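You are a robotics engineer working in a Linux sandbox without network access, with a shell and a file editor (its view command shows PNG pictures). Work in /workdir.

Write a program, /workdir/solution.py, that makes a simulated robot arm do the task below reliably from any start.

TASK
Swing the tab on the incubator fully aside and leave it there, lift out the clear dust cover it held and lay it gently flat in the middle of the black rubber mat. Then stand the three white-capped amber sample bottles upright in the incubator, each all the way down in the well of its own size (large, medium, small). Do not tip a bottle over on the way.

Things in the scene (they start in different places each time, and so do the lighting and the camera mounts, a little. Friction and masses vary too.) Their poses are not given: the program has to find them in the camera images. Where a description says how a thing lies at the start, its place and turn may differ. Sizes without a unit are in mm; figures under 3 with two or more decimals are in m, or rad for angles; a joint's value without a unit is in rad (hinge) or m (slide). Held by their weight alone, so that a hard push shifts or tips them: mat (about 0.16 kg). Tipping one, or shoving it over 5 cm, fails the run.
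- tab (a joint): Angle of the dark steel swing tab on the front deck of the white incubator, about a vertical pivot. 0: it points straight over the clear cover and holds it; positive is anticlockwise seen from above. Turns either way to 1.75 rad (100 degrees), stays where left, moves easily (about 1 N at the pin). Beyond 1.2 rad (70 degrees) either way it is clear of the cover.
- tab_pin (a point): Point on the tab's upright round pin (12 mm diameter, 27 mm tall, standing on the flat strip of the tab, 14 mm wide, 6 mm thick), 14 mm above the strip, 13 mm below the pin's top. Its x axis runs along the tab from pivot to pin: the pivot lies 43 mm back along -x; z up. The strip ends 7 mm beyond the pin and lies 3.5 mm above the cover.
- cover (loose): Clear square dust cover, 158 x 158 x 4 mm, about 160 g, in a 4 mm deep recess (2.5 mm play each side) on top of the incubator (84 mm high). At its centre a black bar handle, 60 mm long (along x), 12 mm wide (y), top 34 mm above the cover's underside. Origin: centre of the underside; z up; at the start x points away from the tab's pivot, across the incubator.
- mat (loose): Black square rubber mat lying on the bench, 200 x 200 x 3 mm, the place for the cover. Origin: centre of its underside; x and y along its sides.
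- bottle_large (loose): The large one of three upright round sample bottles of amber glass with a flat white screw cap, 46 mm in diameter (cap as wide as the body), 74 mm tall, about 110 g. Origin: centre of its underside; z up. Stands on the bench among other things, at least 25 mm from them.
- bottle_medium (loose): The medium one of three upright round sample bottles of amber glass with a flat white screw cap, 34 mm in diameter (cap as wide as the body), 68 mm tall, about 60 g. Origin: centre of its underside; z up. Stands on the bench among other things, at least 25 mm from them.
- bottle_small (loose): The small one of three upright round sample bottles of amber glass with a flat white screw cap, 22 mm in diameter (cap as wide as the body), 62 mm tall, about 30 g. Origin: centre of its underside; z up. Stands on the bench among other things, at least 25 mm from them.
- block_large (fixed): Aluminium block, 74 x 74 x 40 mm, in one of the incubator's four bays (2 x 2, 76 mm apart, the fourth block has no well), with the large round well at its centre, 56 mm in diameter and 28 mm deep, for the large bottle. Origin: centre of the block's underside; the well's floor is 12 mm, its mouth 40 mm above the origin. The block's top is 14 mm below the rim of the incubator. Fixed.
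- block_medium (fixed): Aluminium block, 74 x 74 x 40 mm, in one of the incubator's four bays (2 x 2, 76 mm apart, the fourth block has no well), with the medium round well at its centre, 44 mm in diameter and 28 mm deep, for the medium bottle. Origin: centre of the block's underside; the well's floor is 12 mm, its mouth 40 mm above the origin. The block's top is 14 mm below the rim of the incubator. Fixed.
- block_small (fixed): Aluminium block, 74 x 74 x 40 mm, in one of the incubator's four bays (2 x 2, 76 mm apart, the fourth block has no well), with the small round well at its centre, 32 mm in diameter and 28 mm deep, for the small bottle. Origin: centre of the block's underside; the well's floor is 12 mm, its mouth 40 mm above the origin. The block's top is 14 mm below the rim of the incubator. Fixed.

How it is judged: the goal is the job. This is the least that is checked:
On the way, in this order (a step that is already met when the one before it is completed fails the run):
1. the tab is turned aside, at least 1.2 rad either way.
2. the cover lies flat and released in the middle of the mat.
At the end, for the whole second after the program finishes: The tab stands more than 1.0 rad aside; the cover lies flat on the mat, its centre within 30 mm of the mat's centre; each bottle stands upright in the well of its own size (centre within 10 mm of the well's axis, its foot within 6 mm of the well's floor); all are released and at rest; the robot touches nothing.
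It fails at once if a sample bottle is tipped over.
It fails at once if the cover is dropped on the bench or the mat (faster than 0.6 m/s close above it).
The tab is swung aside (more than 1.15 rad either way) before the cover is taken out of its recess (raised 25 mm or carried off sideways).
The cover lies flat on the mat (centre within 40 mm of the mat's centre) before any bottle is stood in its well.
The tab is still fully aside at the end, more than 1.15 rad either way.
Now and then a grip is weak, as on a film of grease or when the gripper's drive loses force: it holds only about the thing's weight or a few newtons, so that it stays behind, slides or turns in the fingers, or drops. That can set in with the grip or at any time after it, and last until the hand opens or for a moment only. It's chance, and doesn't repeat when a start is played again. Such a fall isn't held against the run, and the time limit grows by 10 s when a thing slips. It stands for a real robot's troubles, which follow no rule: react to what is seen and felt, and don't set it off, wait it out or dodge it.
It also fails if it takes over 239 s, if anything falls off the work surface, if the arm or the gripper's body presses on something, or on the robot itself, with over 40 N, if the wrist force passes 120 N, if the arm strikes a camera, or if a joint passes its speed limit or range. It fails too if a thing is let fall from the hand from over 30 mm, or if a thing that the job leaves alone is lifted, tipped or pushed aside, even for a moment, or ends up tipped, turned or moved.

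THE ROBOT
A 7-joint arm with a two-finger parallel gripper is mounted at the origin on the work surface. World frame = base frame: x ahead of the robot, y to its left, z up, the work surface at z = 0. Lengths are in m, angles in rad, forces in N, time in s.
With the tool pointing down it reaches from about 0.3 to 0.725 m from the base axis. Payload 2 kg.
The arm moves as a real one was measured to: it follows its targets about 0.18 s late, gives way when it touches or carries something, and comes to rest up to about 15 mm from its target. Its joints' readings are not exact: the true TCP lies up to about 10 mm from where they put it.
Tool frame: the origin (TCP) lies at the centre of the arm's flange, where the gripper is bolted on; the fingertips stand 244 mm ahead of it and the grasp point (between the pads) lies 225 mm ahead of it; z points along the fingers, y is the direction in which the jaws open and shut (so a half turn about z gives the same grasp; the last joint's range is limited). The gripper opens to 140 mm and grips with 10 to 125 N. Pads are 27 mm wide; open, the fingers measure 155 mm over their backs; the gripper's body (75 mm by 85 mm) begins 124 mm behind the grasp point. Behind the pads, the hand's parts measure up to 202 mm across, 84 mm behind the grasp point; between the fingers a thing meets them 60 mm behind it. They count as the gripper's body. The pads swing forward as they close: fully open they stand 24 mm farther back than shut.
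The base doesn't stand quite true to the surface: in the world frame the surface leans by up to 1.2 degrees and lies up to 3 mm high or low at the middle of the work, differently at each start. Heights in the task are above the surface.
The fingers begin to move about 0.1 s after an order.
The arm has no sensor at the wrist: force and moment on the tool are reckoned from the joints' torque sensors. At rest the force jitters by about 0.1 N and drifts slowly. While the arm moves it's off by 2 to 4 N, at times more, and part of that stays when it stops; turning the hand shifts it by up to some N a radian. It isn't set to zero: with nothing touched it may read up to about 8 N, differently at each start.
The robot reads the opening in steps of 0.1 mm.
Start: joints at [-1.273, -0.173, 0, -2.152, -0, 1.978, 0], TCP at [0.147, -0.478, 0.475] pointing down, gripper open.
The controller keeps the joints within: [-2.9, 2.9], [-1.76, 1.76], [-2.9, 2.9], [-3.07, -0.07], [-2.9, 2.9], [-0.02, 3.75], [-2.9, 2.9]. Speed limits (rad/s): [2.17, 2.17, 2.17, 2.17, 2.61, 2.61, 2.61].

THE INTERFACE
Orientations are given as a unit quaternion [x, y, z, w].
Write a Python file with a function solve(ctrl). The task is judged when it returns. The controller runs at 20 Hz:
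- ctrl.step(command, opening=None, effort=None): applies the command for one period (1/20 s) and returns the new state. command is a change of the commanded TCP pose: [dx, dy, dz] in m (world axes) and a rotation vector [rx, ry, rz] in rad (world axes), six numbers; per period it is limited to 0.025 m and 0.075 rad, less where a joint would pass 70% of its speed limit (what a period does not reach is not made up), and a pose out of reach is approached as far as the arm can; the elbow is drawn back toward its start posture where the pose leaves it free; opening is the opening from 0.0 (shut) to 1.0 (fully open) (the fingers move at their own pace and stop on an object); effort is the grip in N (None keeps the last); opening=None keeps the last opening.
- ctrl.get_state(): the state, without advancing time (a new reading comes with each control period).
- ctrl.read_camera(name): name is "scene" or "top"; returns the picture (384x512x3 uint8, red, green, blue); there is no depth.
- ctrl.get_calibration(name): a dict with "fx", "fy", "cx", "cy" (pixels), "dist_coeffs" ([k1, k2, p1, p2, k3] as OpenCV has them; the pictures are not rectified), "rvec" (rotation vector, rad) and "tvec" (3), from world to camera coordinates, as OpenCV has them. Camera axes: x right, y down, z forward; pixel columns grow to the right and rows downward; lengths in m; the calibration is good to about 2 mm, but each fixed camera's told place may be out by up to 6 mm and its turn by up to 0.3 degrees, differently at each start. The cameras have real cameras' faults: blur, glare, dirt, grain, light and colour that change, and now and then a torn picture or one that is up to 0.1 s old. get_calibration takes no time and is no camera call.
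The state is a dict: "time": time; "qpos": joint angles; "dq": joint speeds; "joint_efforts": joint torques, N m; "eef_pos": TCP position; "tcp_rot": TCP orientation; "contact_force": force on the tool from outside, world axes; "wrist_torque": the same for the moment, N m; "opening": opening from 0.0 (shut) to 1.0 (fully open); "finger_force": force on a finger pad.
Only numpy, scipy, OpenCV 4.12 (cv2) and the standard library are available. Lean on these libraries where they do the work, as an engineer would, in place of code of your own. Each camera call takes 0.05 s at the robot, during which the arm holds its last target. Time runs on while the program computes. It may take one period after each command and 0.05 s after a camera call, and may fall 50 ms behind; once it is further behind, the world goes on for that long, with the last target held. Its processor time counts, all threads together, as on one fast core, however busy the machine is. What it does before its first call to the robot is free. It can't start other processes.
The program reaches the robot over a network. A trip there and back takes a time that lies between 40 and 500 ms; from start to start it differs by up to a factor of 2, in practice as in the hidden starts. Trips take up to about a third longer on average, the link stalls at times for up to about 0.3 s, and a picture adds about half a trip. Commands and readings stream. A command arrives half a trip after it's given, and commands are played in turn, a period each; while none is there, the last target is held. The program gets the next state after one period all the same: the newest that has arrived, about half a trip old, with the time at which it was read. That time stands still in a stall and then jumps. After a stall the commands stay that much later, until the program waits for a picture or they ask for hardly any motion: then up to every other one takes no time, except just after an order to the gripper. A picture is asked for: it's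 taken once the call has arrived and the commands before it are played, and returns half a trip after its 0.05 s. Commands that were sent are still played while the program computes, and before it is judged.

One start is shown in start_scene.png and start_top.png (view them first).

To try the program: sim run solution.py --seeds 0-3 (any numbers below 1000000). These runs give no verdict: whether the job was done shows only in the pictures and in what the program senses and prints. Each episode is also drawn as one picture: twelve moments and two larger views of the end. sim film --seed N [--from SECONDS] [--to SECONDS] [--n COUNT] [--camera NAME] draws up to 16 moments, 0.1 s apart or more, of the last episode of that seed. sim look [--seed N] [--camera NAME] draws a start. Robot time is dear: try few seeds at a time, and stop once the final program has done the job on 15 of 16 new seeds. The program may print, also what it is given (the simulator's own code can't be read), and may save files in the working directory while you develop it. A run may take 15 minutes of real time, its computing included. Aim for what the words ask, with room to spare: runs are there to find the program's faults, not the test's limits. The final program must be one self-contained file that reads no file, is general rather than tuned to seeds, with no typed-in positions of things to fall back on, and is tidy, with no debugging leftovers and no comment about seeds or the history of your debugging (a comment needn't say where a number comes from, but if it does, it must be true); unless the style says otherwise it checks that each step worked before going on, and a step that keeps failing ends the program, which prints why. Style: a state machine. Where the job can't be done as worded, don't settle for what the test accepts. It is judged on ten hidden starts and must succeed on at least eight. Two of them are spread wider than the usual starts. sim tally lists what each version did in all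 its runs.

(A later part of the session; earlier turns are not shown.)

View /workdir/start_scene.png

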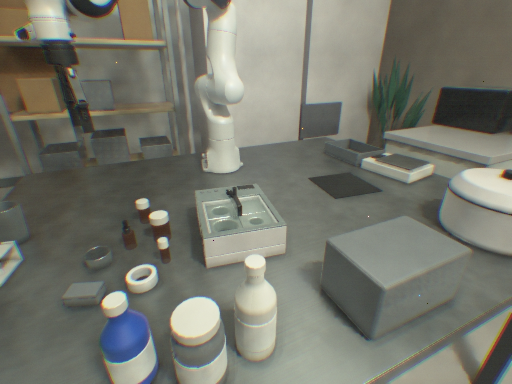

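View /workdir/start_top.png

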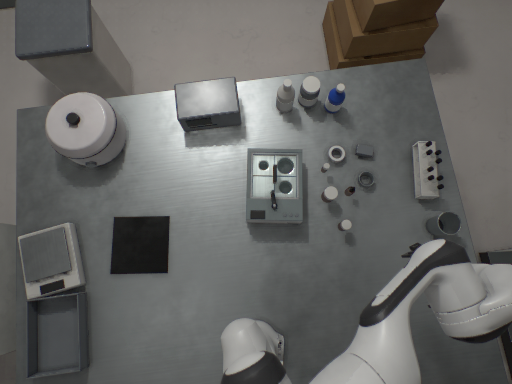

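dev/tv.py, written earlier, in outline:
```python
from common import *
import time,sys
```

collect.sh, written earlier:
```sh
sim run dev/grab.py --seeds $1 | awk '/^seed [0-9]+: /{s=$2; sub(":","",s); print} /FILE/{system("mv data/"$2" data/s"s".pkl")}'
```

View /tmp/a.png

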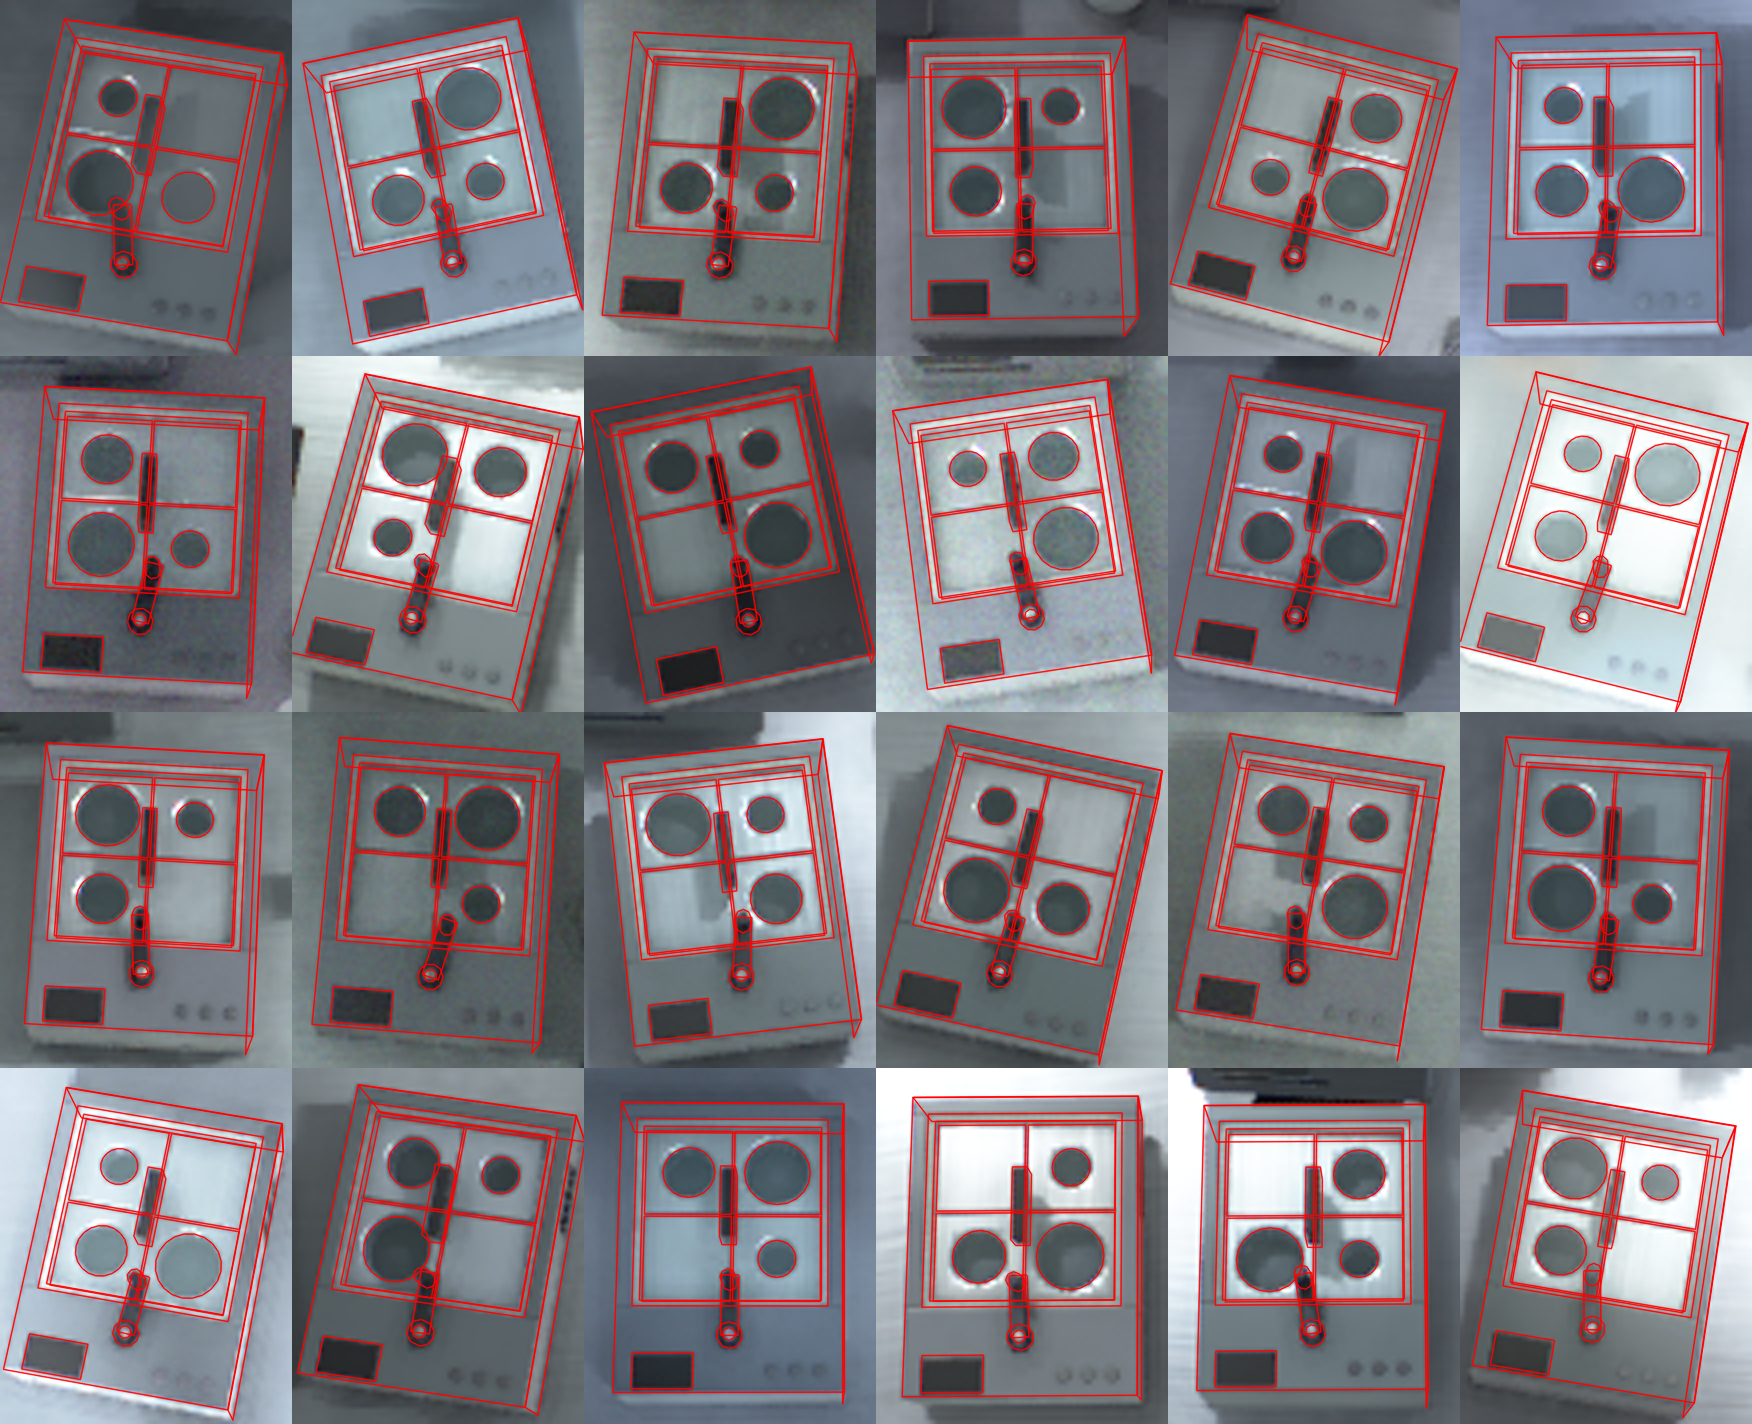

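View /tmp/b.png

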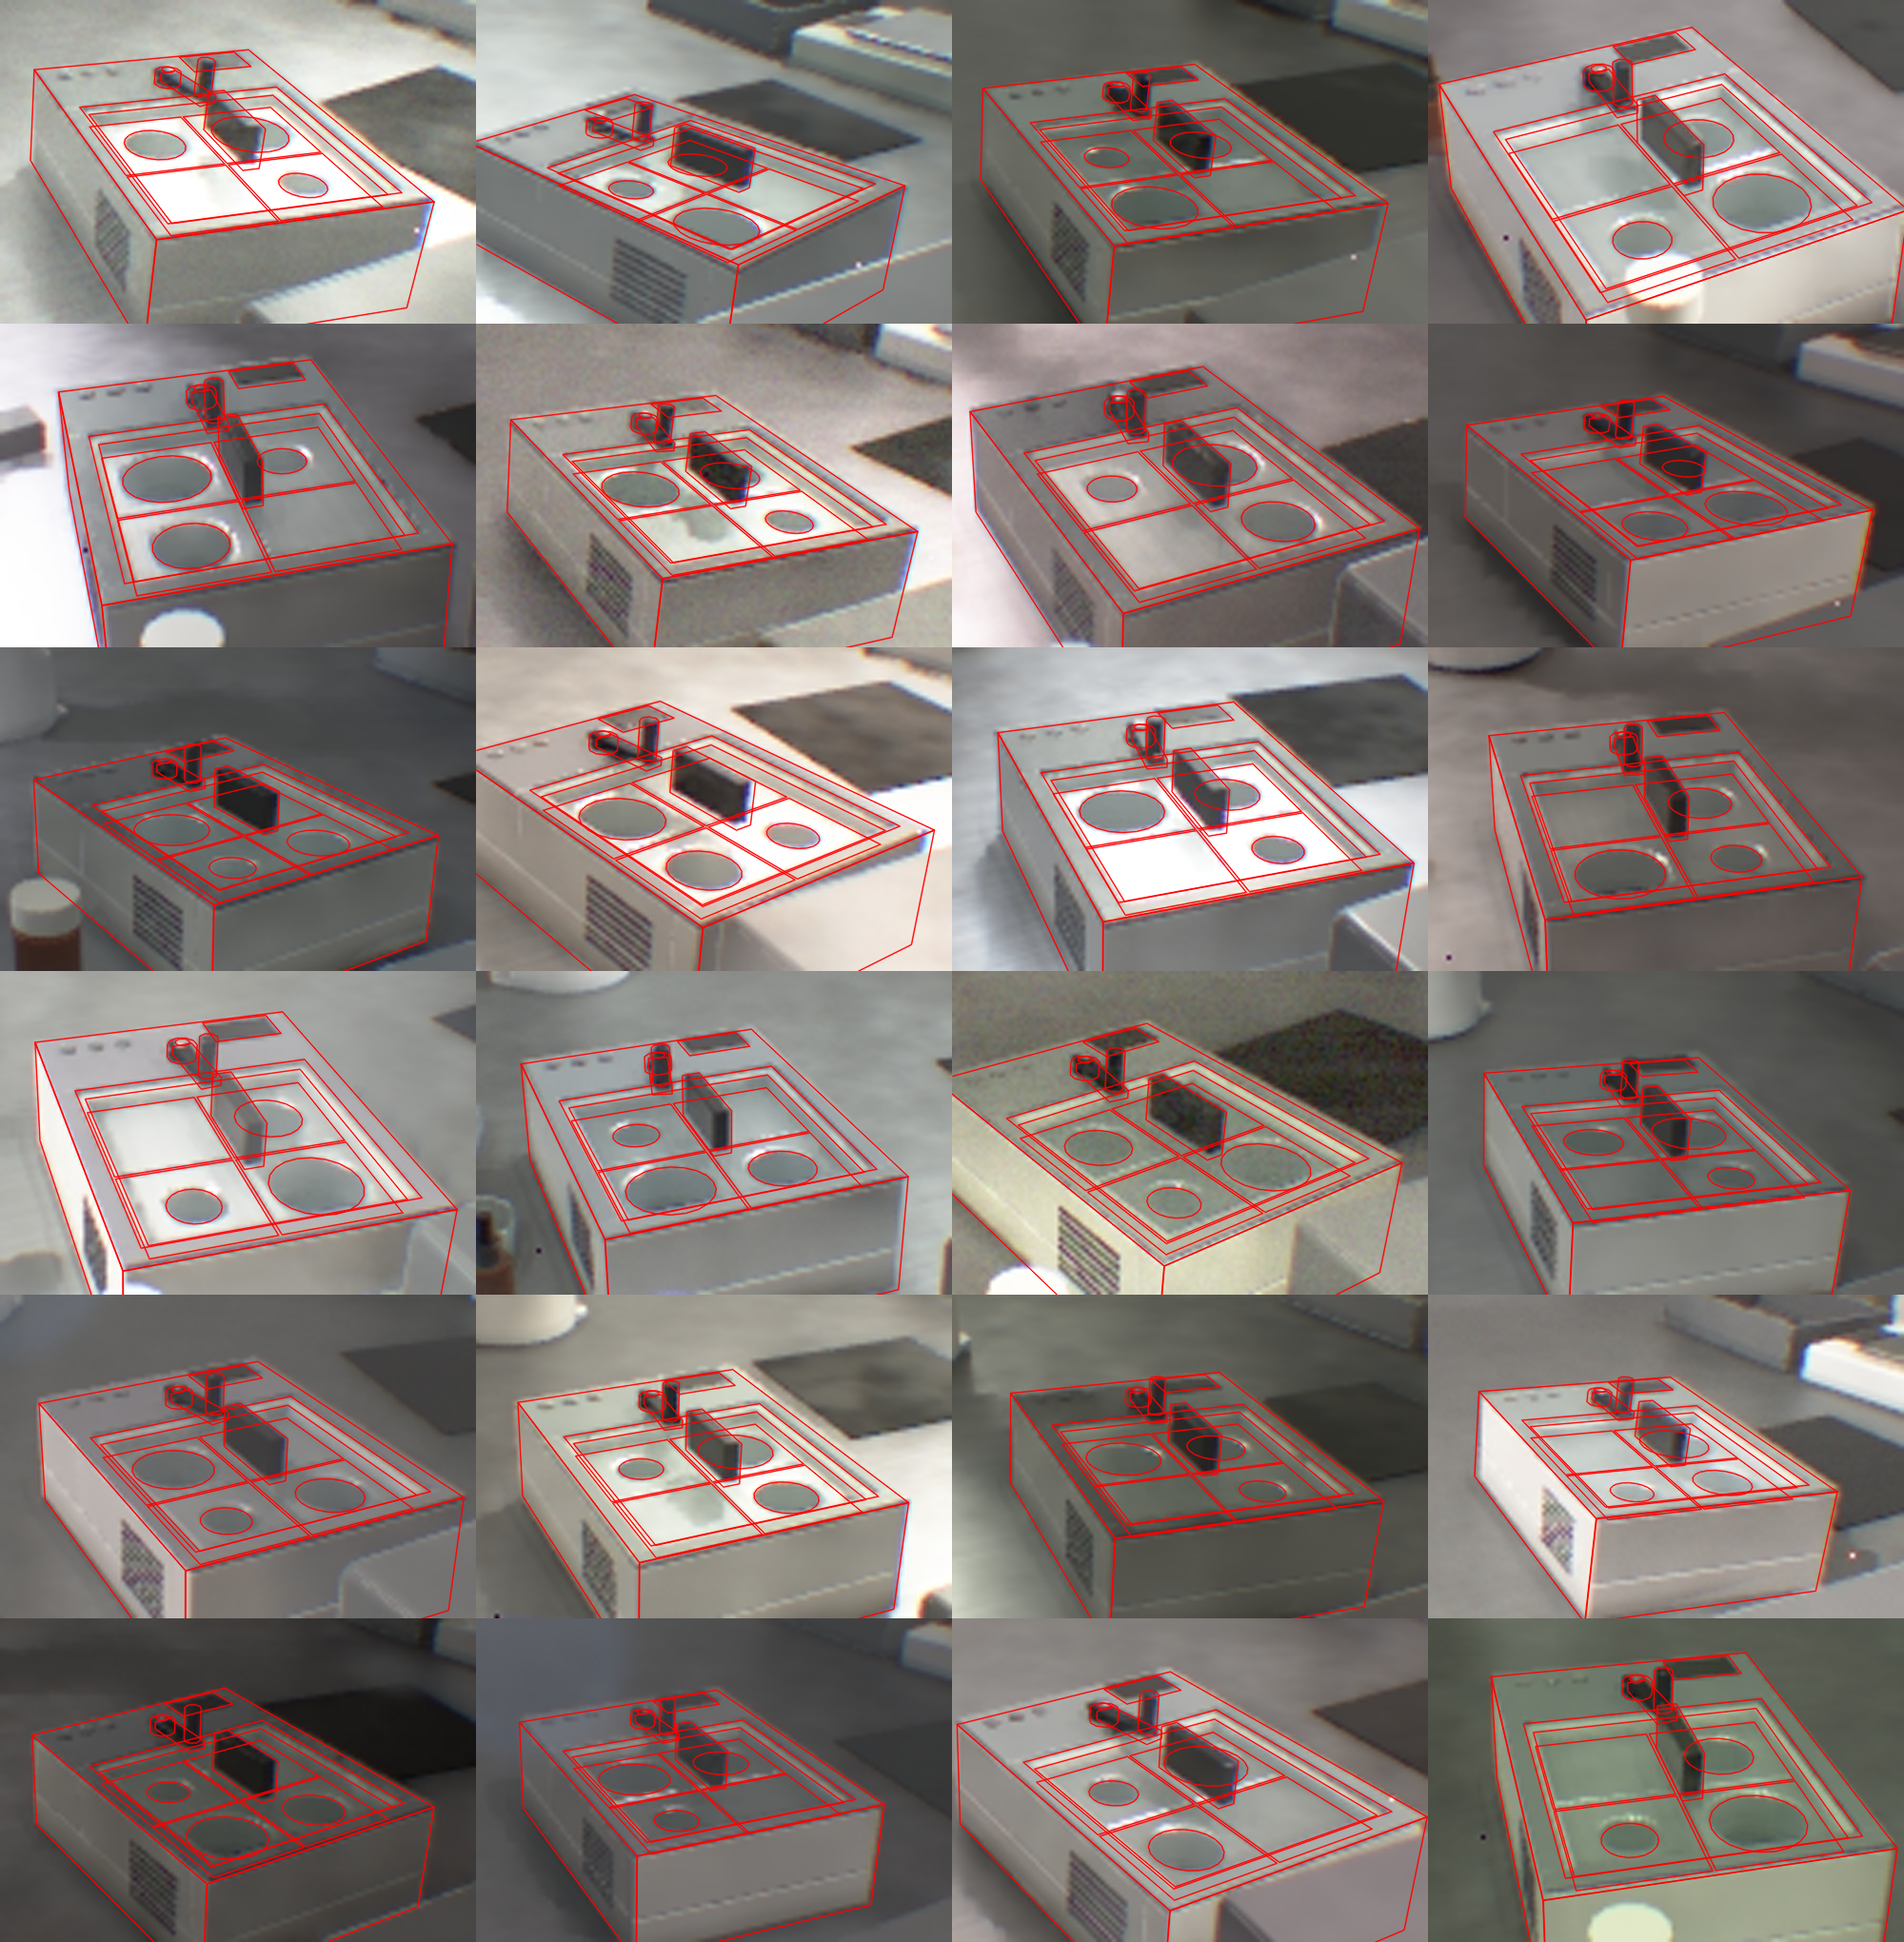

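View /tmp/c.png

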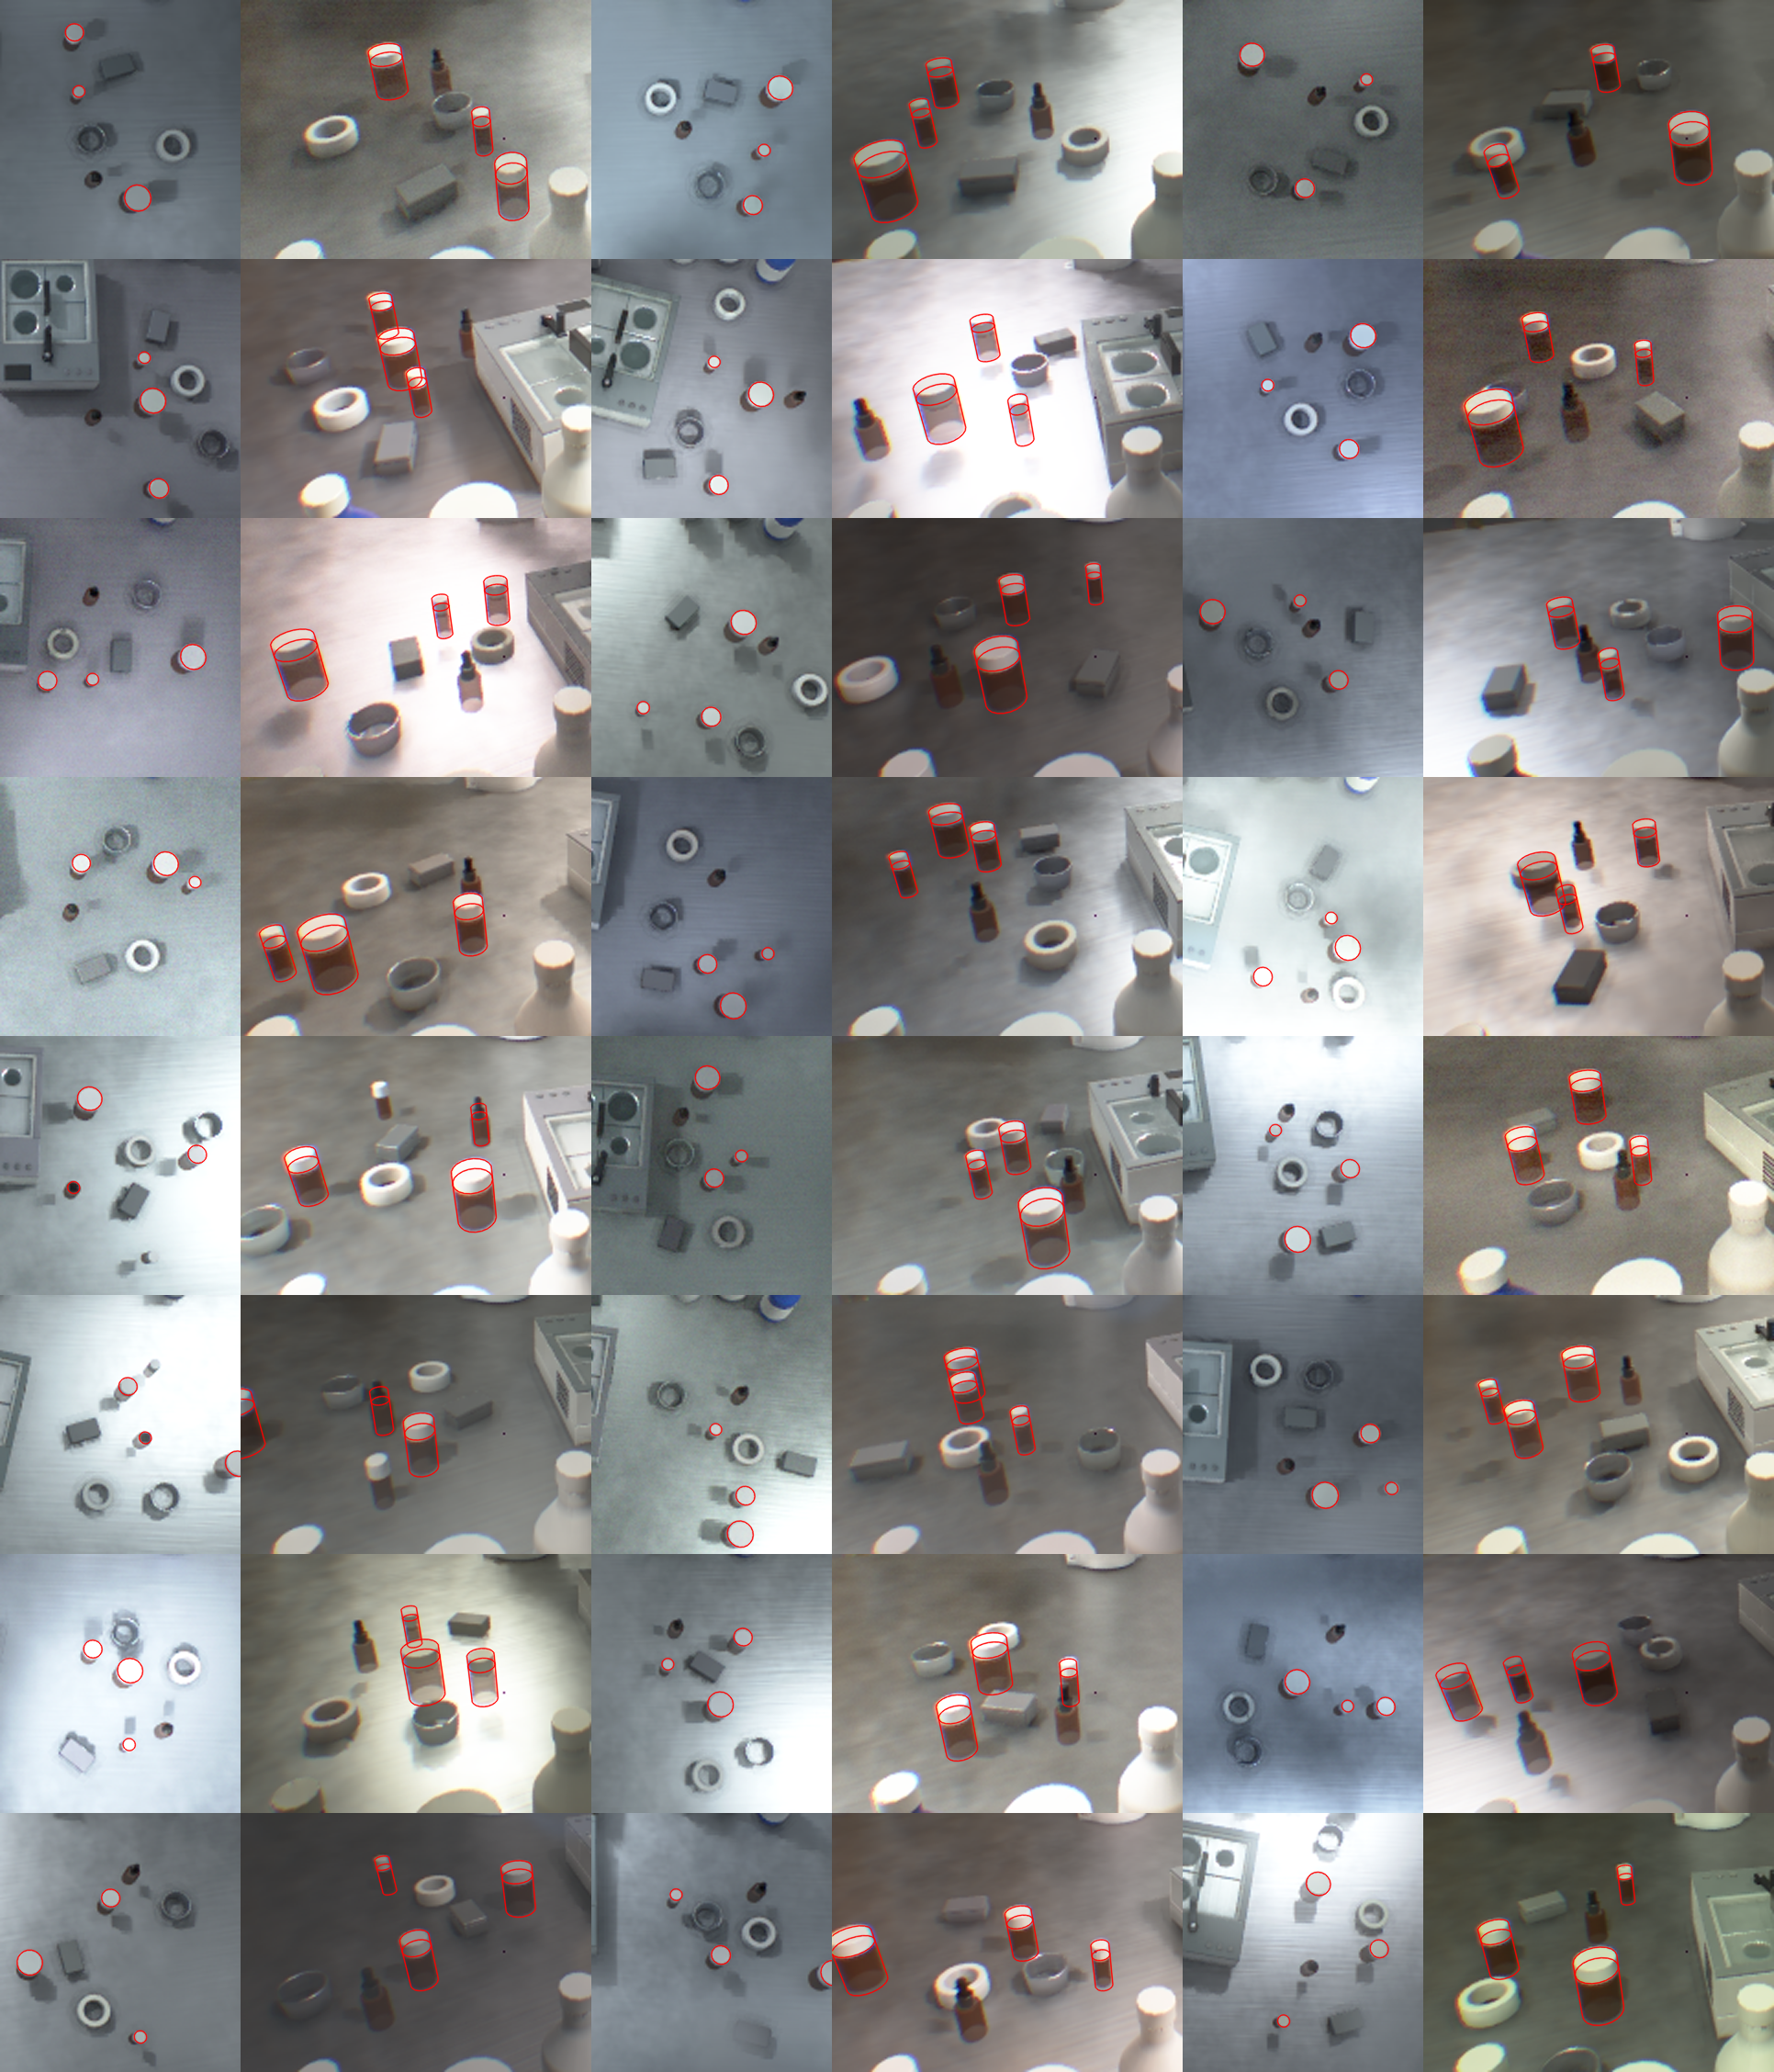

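```bash
cd /workdir/dev; bash -c 'cd ..; bash dev/collect.sh 24-47' >/dev/null; cat > tv2.py <<'E'
from tv import *
import multiprocessing as mp
def one(i):
    d=load(i);cal={c:d[c+'_cal'] for c in('top','scene')};S=Survey(cal);out=[]
    top,scene=(develop(d[c][:3],c,cal[c]) for c in cal)
    tv=S.view('top');mat=find_mat(top,tv);inc=find_incubator(top,tv);K=square(.07,RIM_Z);W={}
    for it in range(2):
        f=fit_incubator(top,tv,inc,W,0,(0,0,0),1,True);S.add('inc',inc,[.02,.02,.1])
        S.observe(lambda:S.view('top').pixels(placed(K,S['inc'])),tv.pixels(placed(K,inc+[0,0,f.params[2]]))+f.params[:2],.3)
        inc=S['inc'];bays,mg=find_wells(top,tv,inc);W={bays[b]:b.well for b in BOTTLES}
    sv=S.view('scene');g=fit_incubator(scene,sv,inc,W,f.params[3],(0,0,0),8,False);c=sv.pixels(placed([0,0,RIM_Z],inc))
    ok=S.observe(lambda:S.view('scene').pixels(placed([0,0,RIM_Z],S['inc'])),c+g.params[:2],.3)
    tv,sv=S.view('top'),S.view('scene')
    pickle.dump((top,scene,tv._asdict(),sv._asdict(),inc) if 0 else (tuple(top),tuple(scene),tuple(tv),tuple(sv),inc),open(f'/tmp/pre{i}.pkl','wb'))
    fb,opt=find_bottles(top,scene,tv,sv,BOTTLES,S['inc'])
    s='%2d m%.2f %.2f %.2f ledge %3d %3d black %3d %3d|'%(i,mg,f.explained,g.explained,f.shades['ledge'][0],g.shades['ledge'][0],f.shades['handle'][0],g.shades['handle'][0])
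    for sc,p in opt[2]:
        b=BOTTLES[2];ft=fit_bottle(top,tv,b,p,1);fs=fit_bottle(scene,sv,b,p,2)
        s+=' %.2f t%4d s%4d %4d r%.0f |'%(sc,ft.shades['cap'][0],fs.shades['cap'][0],fs.shades['glass'][0],fs.params[2]*1e3)
    return s
with mp.Pool(4) as P: print('\n'.join(P.map(one,range(48))))
E
OMP_NUM_THREADS=1 python3 tv2.py
```

```text
multiprocessing.pool.RemoteTraceback: 
"""
Traceback (most recent call last):
  File "/workdir/dev/tv2.py", line 6, in one
    tv=S.view('top');mat=find_mat(top,tv);inc=find_incubator(top,tv);K=square(.07,RIM_Z);W={}
                         ~~~~~~~~^^^^^^^^
  File "<string>", line 356, in find_mat
tv.Failure: the mat is not to be seen
"""

The above exception was the direct cause of the following exception:

Traceback (most recent call last):
  File "/workdir/dev/tv2.py", line 21, in <module>
    with mp.Pool(4) as P: print('\n'.join(P.map(one,range(48))))
                                          ~~~~~^^^^^^^^^^^^^^^
tv.Failure: the mat is not to be seen
```

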